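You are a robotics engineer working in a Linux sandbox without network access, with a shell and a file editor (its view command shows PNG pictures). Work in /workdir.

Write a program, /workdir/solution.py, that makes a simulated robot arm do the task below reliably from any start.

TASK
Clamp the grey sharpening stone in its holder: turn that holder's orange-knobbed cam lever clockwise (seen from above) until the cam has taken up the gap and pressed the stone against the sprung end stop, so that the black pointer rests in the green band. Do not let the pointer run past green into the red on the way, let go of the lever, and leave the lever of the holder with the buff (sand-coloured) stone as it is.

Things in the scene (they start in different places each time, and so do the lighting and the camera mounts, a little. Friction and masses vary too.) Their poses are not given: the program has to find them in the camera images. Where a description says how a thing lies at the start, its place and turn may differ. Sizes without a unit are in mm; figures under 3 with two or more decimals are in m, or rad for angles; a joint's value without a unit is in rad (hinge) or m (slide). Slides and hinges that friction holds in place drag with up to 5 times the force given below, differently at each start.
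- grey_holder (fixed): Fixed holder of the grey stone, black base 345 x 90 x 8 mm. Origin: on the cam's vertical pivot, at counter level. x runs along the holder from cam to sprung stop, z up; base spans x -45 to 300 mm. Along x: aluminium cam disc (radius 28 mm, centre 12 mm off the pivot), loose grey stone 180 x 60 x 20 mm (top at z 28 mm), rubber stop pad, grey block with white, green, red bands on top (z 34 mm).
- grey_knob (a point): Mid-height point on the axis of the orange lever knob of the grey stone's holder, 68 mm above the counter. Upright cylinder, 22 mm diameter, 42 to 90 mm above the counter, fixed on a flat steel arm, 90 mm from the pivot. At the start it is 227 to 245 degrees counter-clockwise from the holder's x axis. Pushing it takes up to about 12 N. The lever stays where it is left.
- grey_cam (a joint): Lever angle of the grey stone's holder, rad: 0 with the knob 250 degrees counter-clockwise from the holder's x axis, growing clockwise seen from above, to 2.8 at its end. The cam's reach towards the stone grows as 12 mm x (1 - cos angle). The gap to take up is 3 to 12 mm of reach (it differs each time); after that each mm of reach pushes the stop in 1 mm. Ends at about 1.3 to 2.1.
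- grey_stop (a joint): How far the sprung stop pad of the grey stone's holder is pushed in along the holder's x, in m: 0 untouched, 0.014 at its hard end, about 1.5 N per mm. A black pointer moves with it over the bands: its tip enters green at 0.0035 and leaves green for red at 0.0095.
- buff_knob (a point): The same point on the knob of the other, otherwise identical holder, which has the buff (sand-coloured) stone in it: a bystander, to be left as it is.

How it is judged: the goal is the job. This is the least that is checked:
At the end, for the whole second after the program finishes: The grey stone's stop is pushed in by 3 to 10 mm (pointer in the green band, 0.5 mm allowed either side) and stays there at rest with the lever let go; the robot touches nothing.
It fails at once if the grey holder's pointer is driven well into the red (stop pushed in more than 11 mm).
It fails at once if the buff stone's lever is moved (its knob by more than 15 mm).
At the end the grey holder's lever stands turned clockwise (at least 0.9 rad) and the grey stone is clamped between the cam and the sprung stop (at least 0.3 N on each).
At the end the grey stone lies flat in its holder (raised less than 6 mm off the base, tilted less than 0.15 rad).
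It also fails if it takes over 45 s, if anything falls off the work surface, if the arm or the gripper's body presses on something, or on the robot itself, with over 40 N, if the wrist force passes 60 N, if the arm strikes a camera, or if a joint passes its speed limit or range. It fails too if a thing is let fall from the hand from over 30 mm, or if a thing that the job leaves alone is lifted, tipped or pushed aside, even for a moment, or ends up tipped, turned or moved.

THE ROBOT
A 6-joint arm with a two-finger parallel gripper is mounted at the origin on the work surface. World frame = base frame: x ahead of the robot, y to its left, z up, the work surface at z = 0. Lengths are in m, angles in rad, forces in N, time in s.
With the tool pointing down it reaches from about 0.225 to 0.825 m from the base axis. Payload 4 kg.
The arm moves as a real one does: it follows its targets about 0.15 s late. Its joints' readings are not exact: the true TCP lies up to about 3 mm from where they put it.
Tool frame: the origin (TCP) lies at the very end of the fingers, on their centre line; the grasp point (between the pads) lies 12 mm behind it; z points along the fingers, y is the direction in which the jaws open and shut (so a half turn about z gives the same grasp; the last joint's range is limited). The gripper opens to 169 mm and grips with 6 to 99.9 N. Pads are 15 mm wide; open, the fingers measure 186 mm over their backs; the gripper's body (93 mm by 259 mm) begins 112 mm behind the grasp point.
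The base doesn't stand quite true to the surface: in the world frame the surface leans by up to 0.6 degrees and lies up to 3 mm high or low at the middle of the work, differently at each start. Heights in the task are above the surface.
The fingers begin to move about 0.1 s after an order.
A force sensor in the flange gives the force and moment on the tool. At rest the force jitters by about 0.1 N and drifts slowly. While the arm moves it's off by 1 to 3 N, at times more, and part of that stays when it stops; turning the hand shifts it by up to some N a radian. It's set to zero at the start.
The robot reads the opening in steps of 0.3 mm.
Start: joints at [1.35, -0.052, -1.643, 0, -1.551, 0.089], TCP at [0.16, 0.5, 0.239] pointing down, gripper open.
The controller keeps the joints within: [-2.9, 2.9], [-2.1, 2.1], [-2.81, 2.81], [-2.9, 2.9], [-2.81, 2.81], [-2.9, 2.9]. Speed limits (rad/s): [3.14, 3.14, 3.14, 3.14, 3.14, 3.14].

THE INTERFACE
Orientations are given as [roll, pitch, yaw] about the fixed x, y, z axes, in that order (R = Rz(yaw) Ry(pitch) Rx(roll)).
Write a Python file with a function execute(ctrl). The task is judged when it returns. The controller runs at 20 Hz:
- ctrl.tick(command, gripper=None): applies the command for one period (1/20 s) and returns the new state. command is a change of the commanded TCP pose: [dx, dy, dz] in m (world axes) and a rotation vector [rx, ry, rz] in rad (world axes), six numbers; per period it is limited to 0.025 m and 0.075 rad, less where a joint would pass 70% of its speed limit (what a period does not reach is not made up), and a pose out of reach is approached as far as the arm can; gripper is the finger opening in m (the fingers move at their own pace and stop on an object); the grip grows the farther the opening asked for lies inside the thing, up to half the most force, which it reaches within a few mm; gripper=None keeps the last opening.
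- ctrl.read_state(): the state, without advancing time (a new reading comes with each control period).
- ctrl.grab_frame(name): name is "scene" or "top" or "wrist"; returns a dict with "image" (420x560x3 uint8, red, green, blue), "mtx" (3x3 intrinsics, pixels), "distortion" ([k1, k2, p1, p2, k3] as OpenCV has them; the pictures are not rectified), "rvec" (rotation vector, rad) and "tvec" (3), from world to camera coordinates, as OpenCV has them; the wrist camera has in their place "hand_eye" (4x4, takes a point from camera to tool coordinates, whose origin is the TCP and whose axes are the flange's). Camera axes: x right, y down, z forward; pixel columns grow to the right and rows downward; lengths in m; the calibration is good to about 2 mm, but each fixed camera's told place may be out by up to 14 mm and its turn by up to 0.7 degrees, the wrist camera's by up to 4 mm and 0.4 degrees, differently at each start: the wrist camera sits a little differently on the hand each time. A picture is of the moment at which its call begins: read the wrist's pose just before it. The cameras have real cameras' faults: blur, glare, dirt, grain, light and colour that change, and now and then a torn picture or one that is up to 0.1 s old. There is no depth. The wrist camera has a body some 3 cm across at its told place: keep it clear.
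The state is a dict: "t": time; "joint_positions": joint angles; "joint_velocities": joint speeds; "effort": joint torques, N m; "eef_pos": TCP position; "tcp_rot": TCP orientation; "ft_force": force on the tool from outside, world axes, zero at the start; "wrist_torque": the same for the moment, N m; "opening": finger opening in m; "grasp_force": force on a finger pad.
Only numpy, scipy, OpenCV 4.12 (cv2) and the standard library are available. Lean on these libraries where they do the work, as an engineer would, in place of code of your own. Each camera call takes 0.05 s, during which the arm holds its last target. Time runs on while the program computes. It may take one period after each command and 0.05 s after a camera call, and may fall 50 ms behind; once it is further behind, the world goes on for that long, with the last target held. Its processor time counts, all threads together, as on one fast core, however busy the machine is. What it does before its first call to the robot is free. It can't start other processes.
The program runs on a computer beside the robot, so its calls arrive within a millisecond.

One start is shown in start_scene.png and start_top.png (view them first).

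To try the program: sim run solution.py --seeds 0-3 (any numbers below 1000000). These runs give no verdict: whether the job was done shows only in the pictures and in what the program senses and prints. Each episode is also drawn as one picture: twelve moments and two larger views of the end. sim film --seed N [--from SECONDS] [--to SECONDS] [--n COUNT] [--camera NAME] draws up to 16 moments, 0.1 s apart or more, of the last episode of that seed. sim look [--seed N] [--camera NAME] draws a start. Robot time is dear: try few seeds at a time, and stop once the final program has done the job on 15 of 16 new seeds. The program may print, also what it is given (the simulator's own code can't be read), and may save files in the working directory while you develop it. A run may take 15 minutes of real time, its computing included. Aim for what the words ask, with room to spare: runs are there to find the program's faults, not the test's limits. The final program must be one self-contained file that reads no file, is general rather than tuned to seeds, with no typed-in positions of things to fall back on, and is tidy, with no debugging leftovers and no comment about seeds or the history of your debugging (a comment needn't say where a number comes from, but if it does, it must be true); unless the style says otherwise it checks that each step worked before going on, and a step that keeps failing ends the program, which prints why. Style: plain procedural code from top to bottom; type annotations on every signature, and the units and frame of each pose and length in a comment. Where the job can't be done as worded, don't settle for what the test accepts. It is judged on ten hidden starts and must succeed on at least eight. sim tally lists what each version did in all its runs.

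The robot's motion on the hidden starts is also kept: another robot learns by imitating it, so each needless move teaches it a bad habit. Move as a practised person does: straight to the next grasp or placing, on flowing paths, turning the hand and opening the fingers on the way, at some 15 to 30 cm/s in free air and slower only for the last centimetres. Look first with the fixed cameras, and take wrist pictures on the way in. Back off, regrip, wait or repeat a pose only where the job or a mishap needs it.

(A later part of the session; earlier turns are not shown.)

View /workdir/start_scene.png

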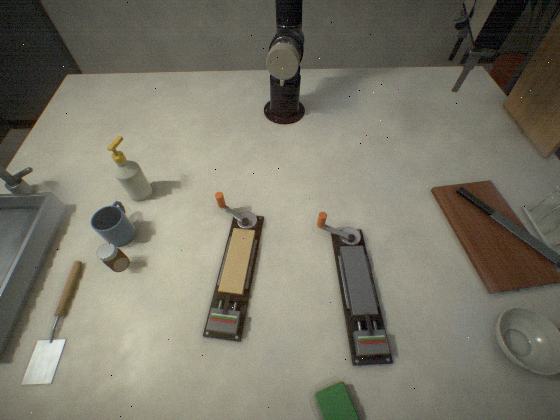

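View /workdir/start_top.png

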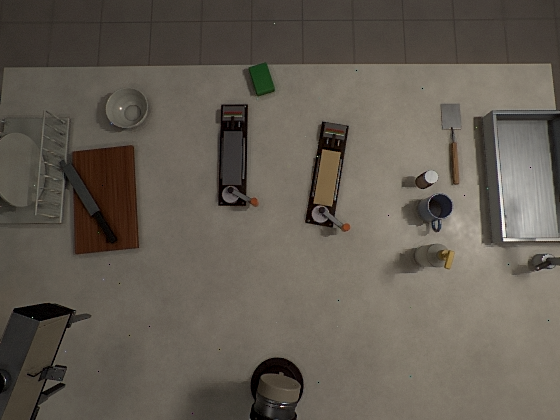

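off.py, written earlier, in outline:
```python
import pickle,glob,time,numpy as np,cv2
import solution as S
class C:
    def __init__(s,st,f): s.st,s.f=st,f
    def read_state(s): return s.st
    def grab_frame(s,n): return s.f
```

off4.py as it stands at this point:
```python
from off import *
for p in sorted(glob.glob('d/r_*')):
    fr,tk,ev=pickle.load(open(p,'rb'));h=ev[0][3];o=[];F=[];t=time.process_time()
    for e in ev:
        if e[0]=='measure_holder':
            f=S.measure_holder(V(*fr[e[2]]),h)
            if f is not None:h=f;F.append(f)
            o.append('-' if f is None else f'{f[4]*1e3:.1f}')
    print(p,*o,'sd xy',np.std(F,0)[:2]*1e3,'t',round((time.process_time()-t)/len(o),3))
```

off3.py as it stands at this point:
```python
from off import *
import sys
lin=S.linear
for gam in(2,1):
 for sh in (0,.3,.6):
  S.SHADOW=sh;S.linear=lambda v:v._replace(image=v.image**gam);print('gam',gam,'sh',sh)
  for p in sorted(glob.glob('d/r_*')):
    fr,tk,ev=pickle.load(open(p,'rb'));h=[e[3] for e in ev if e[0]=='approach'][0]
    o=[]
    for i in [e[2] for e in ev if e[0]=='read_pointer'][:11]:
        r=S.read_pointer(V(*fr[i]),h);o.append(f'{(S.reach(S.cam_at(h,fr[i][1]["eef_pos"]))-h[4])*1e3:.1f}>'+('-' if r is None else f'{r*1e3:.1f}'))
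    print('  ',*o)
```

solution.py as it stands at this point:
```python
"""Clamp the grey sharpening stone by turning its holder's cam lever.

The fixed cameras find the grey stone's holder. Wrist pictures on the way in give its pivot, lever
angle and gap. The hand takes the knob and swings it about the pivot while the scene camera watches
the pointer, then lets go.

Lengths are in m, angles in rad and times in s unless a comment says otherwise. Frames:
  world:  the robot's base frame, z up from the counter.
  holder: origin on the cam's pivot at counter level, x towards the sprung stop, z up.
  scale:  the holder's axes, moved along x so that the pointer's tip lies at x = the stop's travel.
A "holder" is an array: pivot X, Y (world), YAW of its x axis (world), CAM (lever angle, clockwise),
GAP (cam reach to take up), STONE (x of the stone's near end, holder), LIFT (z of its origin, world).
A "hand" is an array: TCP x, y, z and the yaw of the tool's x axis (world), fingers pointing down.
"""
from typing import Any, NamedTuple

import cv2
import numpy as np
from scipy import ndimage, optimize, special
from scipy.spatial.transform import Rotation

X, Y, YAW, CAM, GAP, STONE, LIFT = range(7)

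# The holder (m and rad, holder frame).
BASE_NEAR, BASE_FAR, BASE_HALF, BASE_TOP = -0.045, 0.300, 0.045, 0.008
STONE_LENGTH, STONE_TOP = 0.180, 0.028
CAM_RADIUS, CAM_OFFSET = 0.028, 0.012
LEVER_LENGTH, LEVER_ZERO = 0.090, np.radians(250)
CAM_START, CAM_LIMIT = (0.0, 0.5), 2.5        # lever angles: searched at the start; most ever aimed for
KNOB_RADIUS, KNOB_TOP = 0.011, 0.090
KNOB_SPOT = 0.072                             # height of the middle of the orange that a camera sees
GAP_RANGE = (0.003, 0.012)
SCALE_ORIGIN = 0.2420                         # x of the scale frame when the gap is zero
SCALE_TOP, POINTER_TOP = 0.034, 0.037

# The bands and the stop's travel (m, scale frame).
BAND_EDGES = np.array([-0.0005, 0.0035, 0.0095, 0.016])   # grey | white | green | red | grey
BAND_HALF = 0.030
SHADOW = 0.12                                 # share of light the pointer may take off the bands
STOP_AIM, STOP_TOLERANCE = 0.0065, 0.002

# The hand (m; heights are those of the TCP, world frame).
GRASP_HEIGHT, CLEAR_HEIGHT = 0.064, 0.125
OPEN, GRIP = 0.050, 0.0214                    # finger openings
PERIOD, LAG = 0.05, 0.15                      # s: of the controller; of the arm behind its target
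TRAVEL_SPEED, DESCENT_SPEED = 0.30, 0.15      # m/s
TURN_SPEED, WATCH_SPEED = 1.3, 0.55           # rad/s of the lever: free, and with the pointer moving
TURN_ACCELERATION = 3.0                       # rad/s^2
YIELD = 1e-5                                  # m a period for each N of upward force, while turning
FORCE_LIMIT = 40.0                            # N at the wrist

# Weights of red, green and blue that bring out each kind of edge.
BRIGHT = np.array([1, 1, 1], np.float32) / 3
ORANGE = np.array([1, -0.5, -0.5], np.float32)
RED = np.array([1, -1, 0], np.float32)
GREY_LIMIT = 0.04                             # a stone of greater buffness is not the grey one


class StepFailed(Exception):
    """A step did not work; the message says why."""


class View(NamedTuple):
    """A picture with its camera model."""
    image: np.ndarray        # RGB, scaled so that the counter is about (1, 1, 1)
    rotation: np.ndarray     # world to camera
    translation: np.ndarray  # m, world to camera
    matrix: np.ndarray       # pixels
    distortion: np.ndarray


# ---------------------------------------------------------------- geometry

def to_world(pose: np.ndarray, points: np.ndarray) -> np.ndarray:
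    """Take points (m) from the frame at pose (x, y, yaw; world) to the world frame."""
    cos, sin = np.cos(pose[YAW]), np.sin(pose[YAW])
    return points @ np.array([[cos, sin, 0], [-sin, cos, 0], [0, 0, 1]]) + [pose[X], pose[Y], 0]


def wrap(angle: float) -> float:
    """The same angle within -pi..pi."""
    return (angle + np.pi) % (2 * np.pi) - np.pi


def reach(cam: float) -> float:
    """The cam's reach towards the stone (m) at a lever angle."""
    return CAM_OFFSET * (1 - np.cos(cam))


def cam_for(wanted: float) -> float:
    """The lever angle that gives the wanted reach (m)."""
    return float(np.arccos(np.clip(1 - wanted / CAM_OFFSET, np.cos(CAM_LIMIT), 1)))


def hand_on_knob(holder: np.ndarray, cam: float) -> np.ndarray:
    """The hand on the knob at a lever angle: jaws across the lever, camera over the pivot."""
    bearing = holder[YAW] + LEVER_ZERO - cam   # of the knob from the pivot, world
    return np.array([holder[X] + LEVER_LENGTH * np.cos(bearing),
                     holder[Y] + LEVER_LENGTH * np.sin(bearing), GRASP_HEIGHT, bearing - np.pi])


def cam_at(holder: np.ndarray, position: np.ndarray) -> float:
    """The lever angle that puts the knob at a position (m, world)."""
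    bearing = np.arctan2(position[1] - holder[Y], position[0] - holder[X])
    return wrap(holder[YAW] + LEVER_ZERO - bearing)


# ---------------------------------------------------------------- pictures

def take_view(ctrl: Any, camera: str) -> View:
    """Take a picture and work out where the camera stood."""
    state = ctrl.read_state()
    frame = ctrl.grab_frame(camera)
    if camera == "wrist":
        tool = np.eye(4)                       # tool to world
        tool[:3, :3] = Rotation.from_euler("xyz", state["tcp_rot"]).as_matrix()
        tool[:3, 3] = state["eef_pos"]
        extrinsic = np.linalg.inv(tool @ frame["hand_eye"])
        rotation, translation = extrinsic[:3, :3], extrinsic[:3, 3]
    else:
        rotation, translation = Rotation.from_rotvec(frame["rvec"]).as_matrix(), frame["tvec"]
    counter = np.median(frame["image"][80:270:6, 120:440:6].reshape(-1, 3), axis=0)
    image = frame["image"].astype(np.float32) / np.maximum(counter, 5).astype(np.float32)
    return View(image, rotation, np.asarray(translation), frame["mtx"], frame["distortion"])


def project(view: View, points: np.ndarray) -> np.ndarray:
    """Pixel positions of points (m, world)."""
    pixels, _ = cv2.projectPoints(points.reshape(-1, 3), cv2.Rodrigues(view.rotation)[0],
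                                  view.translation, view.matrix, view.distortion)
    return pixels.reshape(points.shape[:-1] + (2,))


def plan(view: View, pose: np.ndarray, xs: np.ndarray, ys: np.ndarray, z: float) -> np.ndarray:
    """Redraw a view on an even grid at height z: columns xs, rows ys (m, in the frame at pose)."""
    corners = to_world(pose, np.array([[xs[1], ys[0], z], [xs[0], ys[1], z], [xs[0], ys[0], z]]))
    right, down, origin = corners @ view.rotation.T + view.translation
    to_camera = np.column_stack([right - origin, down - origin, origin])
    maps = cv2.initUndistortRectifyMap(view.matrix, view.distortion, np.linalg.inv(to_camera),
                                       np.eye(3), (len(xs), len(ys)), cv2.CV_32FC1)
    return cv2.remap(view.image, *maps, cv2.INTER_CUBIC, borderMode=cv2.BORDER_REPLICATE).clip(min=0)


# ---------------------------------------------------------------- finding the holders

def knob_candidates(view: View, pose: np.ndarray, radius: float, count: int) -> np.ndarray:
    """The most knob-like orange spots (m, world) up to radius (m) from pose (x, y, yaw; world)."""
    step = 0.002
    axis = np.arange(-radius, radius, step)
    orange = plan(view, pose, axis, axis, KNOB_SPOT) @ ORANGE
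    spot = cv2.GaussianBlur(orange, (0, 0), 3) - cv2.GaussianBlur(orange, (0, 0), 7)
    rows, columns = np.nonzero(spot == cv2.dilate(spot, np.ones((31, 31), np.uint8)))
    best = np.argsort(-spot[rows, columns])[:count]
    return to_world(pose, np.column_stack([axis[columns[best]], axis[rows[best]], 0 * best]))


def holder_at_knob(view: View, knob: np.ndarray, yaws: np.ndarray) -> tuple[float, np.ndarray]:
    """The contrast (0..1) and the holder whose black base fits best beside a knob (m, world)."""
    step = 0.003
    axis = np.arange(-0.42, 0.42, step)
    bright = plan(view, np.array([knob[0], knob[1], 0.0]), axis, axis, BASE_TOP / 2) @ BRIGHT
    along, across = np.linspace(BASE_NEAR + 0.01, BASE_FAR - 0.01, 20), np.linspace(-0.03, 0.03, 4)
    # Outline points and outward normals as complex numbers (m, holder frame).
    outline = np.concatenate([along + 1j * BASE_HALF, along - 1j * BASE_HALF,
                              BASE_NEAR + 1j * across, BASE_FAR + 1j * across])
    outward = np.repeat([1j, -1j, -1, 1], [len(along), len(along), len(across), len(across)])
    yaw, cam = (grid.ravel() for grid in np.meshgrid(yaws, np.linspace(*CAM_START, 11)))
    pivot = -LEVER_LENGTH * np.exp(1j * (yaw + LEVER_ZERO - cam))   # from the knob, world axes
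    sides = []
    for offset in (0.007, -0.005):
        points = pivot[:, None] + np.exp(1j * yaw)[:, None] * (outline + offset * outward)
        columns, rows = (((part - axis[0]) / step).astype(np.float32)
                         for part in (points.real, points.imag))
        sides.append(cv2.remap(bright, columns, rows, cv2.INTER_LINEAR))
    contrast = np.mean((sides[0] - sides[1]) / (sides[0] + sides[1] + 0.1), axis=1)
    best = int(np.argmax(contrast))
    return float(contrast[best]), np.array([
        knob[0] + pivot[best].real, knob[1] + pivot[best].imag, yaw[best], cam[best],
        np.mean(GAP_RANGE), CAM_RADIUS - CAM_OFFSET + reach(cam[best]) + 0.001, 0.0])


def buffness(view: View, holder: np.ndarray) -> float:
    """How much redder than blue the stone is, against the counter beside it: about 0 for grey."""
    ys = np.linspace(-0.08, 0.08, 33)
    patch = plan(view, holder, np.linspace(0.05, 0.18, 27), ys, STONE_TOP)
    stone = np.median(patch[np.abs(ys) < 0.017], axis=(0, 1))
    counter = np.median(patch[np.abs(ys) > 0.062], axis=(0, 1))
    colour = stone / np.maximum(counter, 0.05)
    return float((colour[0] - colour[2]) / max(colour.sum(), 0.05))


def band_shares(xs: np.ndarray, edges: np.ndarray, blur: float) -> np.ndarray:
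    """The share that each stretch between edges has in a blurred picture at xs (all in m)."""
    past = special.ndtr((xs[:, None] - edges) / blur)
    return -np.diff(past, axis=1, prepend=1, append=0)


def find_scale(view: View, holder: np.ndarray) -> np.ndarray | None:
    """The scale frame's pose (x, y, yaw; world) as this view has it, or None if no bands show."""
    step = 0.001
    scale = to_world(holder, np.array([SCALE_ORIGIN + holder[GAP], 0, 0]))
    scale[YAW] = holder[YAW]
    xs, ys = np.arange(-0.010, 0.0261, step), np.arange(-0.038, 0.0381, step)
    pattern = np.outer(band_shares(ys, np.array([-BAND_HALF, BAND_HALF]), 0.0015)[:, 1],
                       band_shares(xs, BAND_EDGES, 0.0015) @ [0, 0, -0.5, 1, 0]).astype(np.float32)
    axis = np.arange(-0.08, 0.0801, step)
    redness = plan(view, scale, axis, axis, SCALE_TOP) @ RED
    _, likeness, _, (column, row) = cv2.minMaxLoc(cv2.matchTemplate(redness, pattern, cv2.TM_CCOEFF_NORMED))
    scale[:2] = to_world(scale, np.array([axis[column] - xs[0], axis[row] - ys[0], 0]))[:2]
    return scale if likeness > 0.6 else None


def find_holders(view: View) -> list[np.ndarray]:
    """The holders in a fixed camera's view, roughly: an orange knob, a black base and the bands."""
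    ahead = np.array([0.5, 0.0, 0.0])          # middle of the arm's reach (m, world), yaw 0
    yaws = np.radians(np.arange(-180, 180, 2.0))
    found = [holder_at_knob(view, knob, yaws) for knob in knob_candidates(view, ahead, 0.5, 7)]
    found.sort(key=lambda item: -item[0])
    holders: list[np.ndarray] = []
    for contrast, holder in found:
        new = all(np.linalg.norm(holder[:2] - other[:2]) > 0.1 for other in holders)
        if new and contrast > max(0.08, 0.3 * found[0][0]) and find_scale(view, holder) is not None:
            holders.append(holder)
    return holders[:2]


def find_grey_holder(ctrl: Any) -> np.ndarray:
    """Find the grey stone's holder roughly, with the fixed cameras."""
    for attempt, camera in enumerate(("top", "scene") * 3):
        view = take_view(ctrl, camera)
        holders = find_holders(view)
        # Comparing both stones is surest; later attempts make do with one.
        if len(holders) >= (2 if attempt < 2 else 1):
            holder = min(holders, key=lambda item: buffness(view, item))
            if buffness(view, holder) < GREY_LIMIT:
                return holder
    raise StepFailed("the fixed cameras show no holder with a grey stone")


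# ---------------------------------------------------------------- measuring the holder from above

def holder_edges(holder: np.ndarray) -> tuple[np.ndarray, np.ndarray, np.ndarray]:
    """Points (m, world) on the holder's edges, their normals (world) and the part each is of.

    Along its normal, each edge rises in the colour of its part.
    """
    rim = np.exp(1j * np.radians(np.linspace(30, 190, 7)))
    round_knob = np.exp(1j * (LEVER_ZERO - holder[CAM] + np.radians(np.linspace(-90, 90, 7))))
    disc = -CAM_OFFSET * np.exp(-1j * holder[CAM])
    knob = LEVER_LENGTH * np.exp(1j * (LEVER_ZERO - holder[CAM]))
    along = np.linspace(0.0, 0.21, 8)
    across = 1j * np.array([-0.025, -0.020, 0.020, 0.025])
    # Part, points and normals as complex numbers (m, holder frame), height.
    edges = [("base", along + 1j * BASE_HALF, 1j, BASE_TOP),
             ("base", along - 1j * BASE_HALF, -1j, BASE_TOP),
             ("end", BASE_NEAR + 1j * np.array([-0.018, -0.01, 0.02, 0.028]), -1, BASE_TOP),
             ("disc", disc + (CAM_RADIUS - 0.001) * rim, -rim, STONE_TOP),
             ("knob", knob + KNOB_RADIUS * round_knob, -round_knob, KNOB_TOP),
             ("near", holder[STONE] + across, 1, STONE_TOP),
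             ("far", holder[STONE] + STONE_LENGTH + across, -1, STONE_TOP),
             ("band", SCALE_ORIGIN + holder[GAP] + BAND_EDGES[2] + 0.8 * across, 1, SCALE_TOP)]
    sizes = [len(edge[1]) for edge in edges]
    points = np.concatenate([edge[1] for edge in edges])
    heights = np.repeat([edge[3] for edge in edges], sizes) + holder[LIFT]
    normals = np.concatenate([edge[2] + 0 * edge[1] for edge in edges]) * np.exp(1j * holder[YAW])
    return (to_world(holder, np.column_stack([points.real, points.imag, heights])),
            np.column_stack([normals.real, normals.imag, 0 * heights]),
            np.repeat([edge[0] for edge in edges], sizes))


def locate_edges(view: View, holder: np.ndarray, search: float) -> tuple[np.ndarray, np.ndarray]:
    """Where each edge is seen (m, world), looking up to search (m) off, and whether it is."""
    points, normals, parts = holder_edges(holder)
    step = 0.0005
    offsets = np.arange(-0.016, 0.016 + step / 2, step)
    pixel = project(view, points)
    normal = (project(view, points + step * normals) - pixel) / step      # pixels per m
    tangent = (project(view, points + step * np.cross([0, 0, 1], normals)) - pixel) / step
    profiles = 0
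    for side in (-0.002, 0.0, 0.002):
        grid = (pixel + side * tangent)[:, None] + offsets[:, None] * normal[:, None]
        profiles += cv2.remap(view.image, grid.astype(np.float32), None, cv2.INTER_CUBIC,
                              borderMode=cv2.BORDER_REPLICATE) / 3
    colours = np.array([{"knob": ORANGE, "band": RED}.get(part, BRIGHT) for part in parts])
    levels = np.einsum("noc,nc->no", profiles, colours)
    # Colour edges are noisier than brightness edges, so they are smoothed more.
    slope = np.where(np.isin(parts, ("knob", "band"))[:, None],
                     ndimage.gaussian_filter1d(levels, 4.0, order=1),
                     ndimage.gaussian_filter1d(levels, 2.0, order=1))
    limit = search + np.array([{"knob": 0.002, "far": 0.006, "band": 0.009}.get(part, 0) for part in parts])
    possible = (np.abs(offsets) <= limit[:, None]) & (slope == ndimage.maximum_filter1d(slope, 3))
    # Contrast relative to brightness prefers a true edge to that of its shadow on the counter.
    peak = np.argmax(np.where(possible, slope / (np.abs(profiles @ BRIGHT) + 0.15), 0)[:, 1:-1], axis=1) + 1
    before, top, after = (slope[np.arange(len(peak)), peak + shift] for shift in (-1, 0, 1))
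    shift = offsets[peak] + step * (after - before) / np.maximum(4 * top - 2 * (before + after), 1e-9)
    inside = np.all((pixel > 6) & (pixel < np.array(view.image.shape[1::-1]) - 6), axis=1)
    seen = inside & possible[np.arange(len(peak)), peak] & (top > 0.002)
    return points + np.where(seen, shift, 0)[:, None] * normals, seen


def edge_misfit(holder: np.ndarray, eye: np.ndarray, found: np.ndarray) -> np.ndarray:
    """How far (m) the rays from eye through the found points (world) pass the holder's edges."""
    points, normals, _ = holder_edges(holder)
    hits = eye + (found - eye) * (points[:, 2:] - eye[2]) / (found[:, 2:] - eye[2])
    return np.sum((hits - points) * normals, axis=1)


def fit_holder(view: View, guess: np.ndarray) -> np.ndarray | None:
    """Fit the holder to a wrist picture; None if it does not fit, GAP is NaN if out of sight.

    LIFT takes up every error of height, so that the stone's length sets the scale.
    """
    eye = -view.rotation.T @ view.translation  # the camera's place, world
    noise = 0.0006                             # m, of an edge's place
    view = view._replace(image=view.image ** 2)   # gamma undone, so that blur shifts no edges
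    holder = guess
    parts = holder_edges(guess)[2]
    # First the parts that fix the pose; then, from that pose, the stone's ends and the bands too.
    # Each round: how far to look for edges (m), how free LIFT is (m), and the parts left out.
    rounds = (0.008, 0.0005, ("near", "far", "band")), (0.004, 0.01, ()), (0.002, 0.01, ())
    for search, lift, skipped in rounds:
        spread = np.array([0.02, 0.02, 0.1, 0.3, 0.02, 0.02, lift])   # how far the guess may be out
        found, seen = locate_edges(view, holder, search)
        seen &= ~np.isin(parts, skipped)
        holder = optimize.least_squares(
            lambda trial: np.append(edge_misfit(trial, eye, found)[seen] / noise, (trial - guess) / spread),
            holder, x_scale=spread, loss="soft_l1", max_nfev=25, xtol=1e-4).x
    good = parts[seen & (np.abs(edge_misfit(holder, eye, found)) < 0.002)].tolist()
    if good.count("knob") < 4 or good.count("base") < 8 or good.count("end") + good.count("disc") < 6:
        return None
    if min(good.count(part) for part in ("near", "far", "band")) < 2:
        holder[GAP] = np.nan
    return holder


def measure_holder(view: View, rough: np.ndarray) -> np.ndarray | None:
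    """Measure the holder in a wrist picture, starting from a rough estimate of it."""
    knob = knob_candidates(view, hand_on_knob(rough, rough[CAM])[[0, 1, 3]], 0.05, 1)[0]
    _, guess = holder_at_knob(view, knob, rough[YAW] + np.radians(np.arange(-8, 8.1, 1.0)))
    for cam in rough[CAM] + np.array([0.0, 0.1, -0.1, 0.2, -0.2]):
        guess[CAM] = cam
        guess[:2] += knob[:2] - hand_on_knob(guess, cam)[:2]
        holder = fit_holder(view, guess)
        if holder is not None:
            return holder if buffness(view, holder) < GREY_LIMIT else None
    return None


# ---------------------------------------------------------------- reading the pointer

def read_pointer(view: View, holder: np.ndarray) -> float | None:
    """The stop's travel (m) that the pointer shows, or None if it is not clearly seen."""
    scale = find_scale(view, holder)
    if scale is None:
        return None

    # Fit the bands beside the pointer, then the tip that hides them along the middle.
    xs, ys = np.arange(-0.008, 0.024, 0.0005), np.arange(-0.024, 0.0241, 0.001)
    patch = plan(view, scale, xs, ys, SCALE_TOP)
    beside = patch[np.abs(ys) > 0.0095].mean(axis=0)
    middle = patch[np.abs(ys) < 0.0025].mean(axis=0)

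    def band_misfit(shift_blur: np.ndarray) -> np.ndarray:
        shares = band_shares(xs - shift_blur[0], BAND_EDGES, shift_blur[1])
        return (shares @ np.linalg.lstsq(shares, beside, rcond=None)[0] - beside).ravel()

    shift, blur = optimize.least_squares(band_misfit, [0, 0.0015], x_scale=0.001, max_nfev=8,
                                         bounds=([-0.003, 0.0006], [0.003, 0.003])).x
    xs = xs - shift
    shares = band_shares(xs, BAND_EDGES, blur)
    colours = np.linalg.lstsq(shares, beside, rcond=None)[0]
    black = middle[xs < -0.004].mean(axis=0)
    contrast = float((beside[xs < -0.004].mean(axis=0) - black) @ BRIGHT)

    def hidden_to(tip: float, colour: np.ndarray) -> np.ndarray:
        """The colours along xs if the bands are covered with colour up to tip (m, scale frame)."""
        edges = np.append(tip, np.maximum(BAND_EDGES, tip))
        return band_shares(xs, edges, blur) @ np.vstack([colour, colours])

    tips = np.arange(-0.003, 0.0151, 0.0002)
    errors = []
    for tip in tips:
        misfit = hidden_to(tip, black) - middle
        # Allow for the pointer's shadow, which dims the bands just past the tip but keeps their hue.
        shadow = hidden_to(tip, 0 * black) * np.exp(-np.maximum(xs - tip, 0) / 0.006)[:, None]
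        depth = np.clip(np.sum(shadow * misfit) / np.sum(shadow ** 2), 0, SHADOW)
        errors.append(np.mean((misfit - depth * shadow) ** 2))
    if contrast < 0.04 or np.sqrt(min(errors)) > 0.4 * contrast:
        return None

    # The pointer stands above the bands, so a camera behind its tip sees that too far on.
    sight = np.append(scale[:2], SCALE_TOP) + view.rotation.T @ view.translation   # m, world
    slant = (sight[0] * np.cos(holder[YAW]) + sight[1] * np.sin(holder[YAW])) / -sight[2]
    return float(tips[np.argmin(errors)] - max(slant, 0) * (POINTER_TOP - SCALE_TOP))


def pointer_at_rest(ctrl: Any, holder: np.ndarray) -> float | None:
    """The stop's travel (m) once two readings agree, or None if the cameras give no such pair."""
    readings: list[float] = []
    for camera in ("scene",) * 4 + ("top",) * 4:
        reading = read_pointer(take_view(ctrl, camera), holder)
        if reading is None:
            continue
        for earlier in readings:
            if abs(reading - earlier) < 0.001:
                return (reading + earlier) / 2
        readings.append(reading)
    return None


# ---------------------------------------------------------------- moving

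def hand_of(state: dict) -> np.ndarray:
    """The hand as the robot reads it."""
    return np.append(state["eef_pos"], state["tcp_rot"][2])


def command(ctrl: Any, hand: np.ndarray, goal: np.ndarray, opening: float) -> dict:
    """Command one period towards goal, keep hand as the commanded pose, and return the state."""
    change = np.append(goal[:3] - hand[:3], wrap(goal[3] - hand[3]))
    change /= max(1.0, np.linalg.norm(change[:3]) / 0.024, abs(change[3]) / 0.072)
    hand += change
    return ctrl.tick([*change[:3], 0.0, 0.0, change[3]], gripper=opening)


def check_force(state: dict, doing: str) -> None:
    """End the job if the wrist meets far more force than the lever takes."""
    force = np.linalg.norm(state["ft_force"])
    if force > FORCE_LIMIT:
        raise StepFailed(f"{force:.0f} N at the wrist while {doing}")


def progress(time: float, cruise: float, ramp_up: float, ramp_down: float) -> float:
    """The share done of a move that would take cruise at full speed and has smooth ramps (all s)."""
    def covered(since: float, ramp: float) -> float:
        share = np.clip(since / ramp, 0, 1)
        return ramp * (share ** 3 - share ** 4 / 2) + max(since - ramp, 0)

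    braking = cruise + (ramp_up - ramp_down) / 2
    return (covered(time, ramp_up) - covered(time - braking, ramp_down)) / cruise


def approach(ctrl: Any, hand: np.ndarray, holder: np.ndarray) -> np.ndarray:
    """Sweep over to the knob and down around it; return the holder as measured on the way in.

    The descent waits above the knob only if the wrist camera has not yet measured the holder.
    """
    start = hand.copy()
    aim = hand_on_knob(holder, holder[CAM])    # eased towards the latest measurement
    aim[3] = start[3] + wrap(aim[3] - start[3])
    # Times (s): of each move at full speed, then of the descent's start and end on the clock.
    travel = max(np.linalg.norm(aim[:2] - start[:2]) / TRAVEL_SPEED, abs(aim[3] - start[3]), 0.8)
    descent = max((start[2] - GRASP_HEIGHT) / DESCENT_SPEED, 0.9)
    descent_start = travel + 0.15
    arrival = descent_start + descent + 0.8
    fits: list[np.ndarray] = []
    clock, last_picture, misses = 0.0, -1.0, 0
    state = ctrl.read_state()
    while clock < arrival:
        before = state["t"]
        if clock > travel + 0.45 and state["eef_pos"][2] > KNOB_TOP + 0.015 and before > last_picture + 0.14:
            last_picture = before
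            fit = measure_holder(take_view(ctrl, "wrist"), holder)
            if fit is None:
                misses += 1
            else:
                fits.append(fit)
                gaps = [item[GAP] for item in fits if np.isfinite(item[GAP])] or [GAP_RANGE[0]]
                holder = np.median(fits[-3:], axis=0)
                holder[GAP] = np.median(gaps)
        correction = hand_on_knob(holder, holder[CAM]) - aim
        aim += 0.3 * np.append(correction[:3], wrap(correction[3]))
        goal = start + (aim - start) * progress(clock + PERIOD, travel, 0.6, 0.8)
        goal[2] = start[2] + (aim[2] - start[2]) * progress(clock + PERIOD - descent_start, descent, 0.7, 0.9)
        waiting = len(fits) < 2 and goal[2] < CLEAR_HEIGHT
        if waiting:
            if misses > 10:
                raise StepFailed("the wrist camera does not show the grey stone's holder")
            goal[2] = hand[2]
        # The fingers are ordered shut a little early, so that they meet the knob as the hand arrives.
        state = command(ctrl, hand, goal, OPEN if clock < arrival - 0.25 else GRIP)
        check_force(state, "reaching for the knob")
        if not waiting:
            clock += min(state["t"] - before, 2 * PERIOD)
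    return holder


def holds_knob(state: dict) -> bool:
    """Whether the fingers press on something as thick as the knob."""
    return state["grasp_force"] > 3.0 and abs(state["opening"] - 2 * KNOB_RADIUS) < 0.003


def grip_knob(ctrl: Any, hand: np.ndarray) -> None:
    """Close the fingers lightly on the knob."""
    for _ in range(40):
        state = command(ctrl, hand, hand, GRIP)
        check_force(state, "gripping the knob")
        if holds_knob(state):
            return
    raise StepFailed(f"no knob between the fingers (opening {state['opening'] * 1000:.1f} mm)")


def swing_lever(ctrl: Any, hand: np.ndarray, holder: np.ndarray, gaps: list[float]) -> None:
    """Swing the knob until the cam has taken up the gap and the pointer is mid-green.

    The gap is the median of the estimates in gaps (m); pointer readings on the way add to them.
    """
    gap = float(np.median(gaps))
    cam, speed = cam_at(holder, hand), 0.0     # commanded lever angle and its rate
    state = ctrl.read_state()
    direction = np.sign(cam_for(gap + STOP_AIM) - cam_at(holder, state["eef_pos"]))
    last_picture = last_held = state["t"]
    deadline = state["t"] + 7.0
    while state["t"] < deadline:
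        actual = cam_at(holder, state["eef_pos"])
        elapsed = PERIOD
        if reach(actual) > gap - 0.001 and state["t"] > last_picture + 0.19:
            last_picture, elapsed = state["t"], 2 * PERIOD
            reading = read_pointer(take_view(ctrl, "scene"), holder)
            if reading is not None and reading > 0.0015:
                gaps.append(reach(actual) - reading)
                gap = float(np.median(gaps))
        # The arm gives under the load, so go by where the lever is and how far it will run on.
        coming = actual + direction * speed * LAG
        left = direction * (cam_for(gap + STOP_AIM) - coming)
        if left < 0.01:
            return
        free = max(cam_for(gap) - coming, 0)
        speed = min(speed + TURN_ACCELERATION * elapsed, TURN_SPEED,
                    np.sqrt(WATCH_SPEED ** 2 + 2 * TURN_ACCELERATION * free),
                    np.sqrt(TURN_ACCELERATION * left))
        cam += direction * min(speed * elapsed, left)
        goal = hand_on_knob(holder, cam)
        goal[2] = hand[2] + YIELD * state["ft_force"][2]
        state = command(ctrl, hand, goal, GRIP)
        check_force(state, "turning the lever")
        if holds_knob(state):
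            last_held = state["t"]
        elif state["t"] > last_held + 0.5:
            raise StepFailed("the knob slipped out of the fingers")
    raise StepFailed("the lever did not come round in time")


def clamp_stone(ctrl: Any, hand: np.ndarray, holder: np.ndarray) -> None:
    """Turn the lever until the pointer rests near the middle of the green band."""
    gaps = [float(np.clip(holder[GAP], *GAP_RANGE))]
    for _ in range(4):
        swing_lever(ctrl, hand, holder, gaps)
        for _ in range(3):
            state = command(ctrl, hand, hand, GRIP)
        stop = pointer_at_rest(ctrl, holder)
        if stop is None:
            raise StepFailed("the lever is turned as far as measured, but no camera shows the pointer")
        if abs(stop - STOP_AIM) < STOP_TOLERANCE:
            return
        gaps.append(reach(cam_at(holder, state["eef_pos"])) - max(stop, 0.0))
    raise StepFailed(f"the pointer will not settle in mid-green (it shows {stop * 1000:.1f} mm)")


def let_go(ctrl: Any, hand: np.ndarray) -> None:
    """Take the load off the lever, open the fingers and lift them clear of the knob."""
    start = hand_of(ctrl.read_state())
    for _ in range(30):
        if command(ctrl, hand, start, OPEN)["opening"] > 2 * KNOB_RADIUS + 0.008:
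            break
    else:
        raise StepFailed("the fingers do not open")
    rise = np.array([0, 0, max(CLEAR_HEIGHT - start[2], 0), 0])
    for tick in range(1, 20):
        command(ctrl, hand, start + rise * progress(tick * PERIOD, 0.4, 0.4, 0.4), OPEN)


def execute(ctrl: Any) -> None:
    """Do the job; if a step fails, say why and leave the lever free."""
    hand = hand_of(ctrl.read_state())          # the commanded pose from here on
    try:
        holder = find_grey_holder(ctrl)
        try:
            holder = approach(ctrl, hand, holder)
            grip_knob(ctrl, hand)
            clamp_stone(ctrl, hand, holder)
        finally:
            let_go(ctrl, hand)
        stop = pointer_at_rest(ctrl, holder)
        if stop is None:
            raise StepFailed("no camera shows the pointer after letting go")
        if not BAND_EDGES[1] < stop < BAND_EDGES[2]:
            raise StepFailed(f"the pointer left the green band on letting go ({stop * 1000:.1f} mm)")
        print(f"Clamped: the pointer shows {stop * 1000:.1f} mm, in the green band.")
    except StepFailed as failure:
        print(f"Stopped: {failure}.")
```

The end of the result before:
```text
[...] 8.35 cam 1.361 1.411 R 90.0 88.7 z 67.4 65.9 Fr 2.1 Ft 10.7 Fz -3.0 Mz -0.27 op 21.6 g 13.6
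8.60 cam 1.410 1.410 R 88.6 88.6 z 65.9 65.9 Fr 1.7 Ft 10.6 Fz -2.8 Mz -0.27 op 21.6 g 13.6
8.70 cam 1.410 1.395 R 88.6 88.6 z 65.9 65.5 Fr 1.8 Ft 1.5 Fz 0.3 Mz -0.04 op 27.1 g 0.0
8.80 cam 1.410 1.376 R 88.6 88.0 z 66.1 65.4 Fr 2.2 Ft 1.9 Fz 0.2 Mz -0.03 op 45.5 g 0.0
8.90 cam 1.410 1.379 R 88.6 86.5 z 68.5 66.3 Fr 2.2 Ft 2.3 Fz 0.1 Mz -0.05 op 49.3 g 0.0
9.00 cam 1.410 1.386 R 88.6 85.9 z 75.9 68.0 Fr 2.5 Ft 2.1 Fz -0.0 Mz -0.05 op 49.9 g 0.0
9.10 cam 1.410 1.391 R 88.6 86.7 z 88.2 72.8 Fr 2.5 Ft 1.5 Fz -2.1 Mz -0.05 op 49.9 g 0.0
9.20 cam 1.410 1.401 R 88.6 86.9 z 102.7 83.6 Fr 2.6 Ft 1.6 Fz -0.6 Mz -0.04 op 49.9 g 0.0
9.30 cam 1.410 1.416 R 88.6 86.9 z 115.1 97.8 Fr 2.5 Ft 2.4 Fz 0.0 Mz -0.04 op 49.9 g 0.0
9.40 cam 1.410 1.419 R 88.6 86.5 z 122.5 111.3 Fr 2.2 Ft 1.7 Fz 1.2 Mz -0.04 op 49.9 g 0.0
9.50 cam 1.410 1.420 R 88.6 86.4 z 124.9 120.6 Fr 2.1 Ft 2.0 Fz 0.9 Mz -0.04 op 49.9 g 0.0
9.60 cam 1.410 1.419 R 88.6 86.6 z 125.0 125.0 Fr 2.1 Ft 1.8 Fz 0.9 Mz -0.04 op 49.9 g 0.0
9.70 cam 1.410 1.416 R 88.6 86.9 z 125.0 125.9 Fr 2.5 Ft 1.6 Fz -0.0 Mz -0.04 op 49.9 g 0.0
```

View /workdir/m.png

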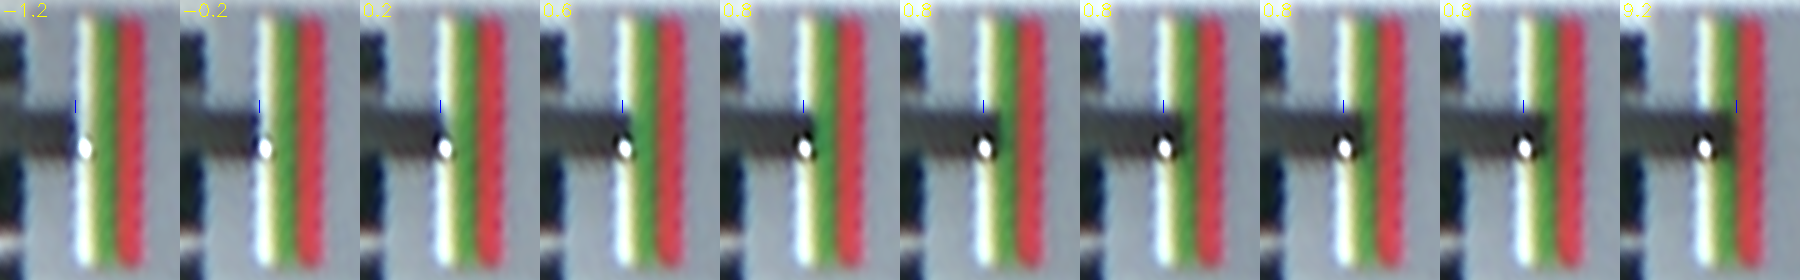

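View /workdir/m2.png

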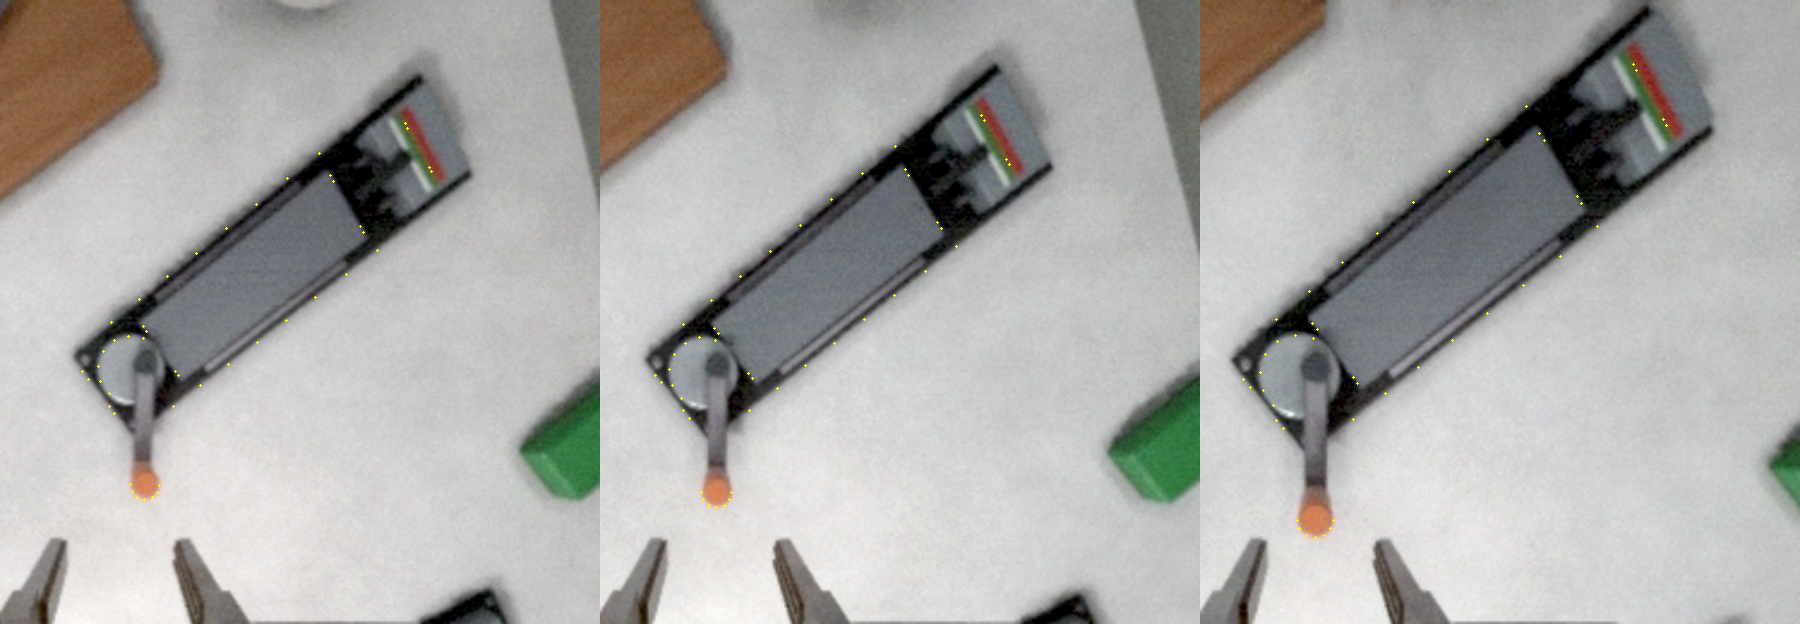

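```bash
cd /workdir; cp solution.py v_prev.py; python3 - <<'E'
s=open('solution.py').read()
def rep(a,b):
    global s
    assert s.count(a)==1,a
    s=s.replace(a,b)
rep('''    counter = np.median(frame["image"][80:270:6, 120:440:6].reshape(-1, 3), axis=0)
    image = frame["image"].astype(np.float32) / np.maximum(counter, 5).astype(np.float32)
''','''    image = without_stuck_pixels(frame["image"])
    counter = np.median(image[80:270:6, 120:440:6].reshape(-1, 3), axis=0)
    image = image.astype(np.float32) / np.maximum(counter, 5).astype(np.float32)
''')
rep('def take_view(','''def without_stuck_pixels(image: np.ndarray) -> np.ndarray:
    """The picture with pixels far brighter or darker than all their neighbours painted over."""
    ring = np.ones((3, 3), np.uint8)
    ring[1, 1] = 0
    excess = cv2.max(cv2.subtract(image, cv2.dilate(image, ring)), cv2.subtract(cv2.erode(image, ring), image))
    stuck = 255 - cv2.inRange(excess, (0, 0, 0), (40, 40, 40))
    return cv2.copyTo(cv2.medianBlur(image, 3), stuck, image.copy())


def take_view(''')
rep('np.array([SCALE_ORIGIN + holder[GAP], 0, 0])','np.array([SCALE_ORIGIN + np.mean(GAP_RANGE), 0, 0])')
rep('''def pointer_at_rest(ctrl: Any, holder: np.ndarray) -> float | None:
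    """The stop's travel (m) once two readings agree, or None if the cameras give no such pair."""''','''def look_at_pointer(ctrl: Any, camera: str, holder: np.ndarray, cam: float) -> float | None:
    """The stop's travel (m) at a lever angle; None if unseen or at odds with the measured gap."""
    reading = read_pointer(take_view(ctrl, camera), holder)
    if reading is None or np.isnan(holder[GAP]):
        return reading
    return reading if abs(reading - max(reach(cam) - holder[GAP], 0)) < STOP_DOUBT else None


def pointer_at_rest(ctrl: Any, holder: np.ndarray, cam: float) -> float | None:
    """The stop's travel (m) at a lever angle once two readings agree, or None if none do."""''')
rep('''        reading = read_pointer(take_view(ctrl, camera), holder)
        if reading is None:
            continue''','''        reading = look_at_pointer(ctrl, camera, holder, cam)
        if reading is None:
            continue''')
rep('reading = read_pointer(take_view(ctrl, "scene"), holder)','reading = look_at_pointer(ctrl, "scene", holder, actual)')
rep('or [GAP_RANGE[0]]','or [np.nan]')
rep('STOP_AIM, STOP_TOLERANCE = 0.0065, 0.002\n','STOP_AIM, STOP_TOLERANCE = 0.0065, 0.002\nSTOP_DOUBT = 0.003                            # a reading farther from the expected one is a misreading\n')
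a=s.index('def clamp_stone');b=s.index('def let_go')
s=s[:a]+'''def clamp_stone(ctrl: Any, hand: np.ndarray, holder: np.ndarray) -> float:
    """Turn the lever until the pointer rests near the middle of the green band; return its angle."""
    # An unmeasured gap is taken as the smallest, which cannot drive the pointer into the red.
    gaps = [float(np.clip(np.nan_to_num(holder[GAP]), *GAP_RANGE))]
    for _ in range(4):
        swing_lever(ctrl, hand, holder, gaps)
        for _ in range(3):
            state = command(ctrl, hand, hand, GRIP)
        cam = cam_at(holder, state["eef_pos"])
        stop = pointer_at_rest(ctrl, holder, cam)
        if stop is None:
            raise StepFailed("the lever is turned as far as measured, but no camera confirms the pointer")
        if abs(stop - STOP_AIM) < STOP_TOLERANCE:
            return cam
        gaps.append(reach(cam) - max(stop, 0.0))
    raise StepFailed(f"the pointer will not settle in mid-green (it shows {stop * 1000:.1f} mm)")


'''+s[b:]
rep('            clamp_stone(ctrl, hand, holder)','            cam = clamp_stone(ctrl, hand, holder)')
rep('''        stop = pointer_at_rest(ctrl, holder)
        if stop is None:
            raise StepFailed("no camera shows the pointer after''','''        stop = pointer_at_rest(ctrl, holder, cam)
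        if stop is None:
            raise StepFailed("no camera confirms the pointer after''')
open('solution.py','w').write(s)
E
cat > off8.py <<'E'
from off import *
import v_prev as O
for p in sorted(glob.glob('d/r_*')):
    fr,tk,ev=pickle.load(open(p,'rb'));h=[e[3] for e in ev if e[0]=='approach'][0];o=[]
    for i in [e[2] for e in ev if e[0]=='read_pointer'][2:12]:
        n,s,f=fr[i];t=time.process_time();a=S.read_pointer(V(n,s,f),h);t=time.process_time()-t;b=O.read_pointer(O.take_view(C(s,f),n),h)
        o.append('/'.join('-' if r is None else f'{r*1e3:.1f}' for r in(b,a)))
    print(p[2:10],*o,f'{t:.3f}')
fr,tk,ev=pickle.load(open(glob.glob('d/r_0.0606*')[0],'rb'));h=[e[3] for e in ev if e[0]=='approach'][0];n,s,f=fr[[e[2] for e in ev if e[0]=='read_pointer'][7]]
v=V(n,s,f);sc=S.find_scale(v,h);u=S.project(v,np.array([[sc[0],sc[1],.034]]))[0].round().astype(int)
print(f['image'][u[1]-3:u[1]+6,u[0]-4:u[0]+5,1]);print(S.without_stuck_pixels(f['image'])[u[1]-3:u[1]+6,u[0]-4:u[0]+5,1])
E
python3 off8.py; python3 off4.py
```

```text
r_0.0038 2.8/2.8 4.0/4.0 5.4/5.4 7.0/7.0 7.2/7.2 7.2/7.2 7.0/7.0 0.019
r_0.0087 2.4/2.4 3.6/3.6 5.0/5.0 6.0/6.0 6.6/6.6 6.4/6.4 6.6/6.6 6.6/6.6 0.020
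r_0.0100 2.4/2.4 3.8/3.8 5.0/5.0 6.0/6.0 6.8/6.8 7.2/7.2 7.2/7.2 6.8/6.8 0.015
r_0.0121 1.8/1.8 3.2/3.2 4.2/4.2 6.0/6.0 6.4/6.4 6.4/6.4 6.4/6.4 6.4/6.4 0.018
r_0.0152 0.2/0.2 2.2/2.2 3.4/3.4 4.6/4.6 6.6/6.6 6.8/6.8 6.8/6.8 7.0/7.0 7.0/7.0 0.015
r_0.0240 2.8/2.8 3.6/3.6 4.8/4.8 5.2/5.2 5.4/5.4 5.4/5.2 0.019
r_0.0276 3.6/3.6 3.6/3.6 3.6/3.6 4.8/4.8 5.2/5.2 5.2/5.2 5.2/5.2 5.2/5.2 0.015
r_0.0282 3.0/3.0 3.8/3.8 5.2/5.2 5.4/5.4 5.4/5.4 5.6/5.6 5.4/5.4 0.016
r_0.0291 2.0/2.0 3.6/3.6 4.0/4.0 5.4/5.4 6.2/6.2 6.4/6.4 6.2/6.2 6.2/6.2 0.015
r_0.0302 1.2/1.0 2.8/2.6 4.2/4.2 4.8/4.8 6.0/6.0 5.8/5.6 6.0/5.8 5.4/5.4 0.015
r_0.0423 1.2/1.2 2.8/2.8 4.6/4.6 5.0/5.0 5.2/5.2 5.2/5.2 5.2/5.2 0.015
r_0.0470 2.2/2.0 3.0/3.0 4.2/4.2 6.2/6.2 7.8/7.8 7.8/7.8 7.6/7.4 7.2/7.2 0.014
r_0.0480 1.4/1.4 2.8/2.8 4.4/4.4 5.6/5.6 5.8/5.8 6.2/6.2 6.2/6.2 6.2/6.2 0.013
r_0.0606 0.2/2.0 0.6/3.0 0.8/4.0 0.8/6.0 0.8/7.6 0.8/7.6 0.8/8.2 9.2/9.2 9.8/9.8 9.8/9.8 0.014
r_0.0633 1.4/1.2 3.0/3.0 4.0/4.0 5.6/5.6 6.6/6.6 6.6/6.6 6.6/6.6 6.8/6.8 0.015
[[ 30  18  20  19  18  20  35  41  47]
 [ 38  24  19  19  18  16  23  37  46]
 [ 40  35  17  19  19  17  18  39  71]
 [ 44  36  30  18  18  16  16  22  50]
 [ 43  56  65  39 141  18  18  16  25]
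 [ 77  72  66  50  23  17  17  17  26]
 [ 73  62  53  45  35  20  25  30  30]
 [ 55  50  45  44  38  35  29  26  24]
 [ 47  45  43  39  33  28  26  23  21]]
[[30 18 20 19 18 20 35 41 47]
 [38 24 19 19 18 16 23 37 46]
 [40 35 17 19 19 17 18 39 71]
 [44 36 30 18 18 16 16 22 50]
 [43 56 65 39 18 18 18 16 25]
 [77 72 66 50 23 17 17 17 26]
 [73 62 53 45 35 20 25 30 30]
 [55 50 45 44 38 35 29 26 24]
 [47 45 43 39 33 28 26 23 21]]
d/r_0.0038_0.5181.pkl 7.6 7.2 6.3 6.3 5.3 5.4 5.3 5.0 sd xy [0.2129 0.1477] t 0.037
d/r_0.0087_0.5371.pkl 4.9 4.5 4.6 4.7 4.5 4.7 4.5 4.3 sd xy [0.3445 0.0845] t 0.037
d/r_0.0100_0.5439.pkl 9.9 9.7 9.9 9.6 9.5 9.4 9.4 9.8 sd xy [0.3593 0.1385] t 0.032
d/r_0.0121_0.5152.pkl 7.8 7.8 8.0 7.8 7.7 7.6 8.0 8.1 sd xy [0.17   0.1054] t 0.032
d/r_0.0152_0.5266.pkl 10.2 9.8 10.3 9.7 10.0 9.9 9.9 10.0 sd xy [0.0762 0.1847] t 0.033
d/r_0.0240_0.5179.pkl 7.6 7.7 8.0 7.9 7.5 7.8 7.9 6.6 sd xy [0.203  0.1579] t 0.032
d/r_0.0276_0.5238.pkl 12.9 13.1 13.3 12.9 12.8 12.8 12.7 12.8 sd xy [0.0935 0.079 ] t 0.036
d/r_0.0282_0.5087.pkl 10.2 10.2 10.2 9.7 10.6 10.0 10.3 10.4 sd xy [0.2133 0.08  ] t 0.03
d/r_0.0291_0.5253.pkl 11.4 11.5 11.4 10.8 11.0 11.5 11.4 10.9 sd xy [0.1799 0.2024] t 0.033
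d/r_0.0302_0.5340.pkl 8.0 8.2 7.8 7.5 7.7 7.7 7.7 7.5 sd xy [0.2463 0.2911] t 0.041
d/r_0.0423_0.5357.pkl 9.9 9.7 9.3 9.6 9.4 9.5 9.8 9.5 sd xy [0.1739 0.1194] t 0.032
d/r_0.0470_0.5307.pkl 4.7 4.1 4.4 4.1 3.9 3.9 4.1 3.8 sd xy [0.0983 0.1226] t 0.035
d/r_0.0480_0.5044.pkl 9.7 9.7 9.4 9.1 9.3 8.9 8.6 9.0 sd xy [0.0966 0.3405] t 0.029
d/r_0.0606_0.5003.pkl 5.2 4.4 4.3 4.4 3.8 4.9 4.8 4.8 sd xy [0.1907 0.2464] t 0.034
d/r_0.0633_0.5243.pkl 8.2 7.7 7.8 7.5 7.3 7.8 7.0 7.0 sd xy [0.1588 0.1232] t 0.033
```

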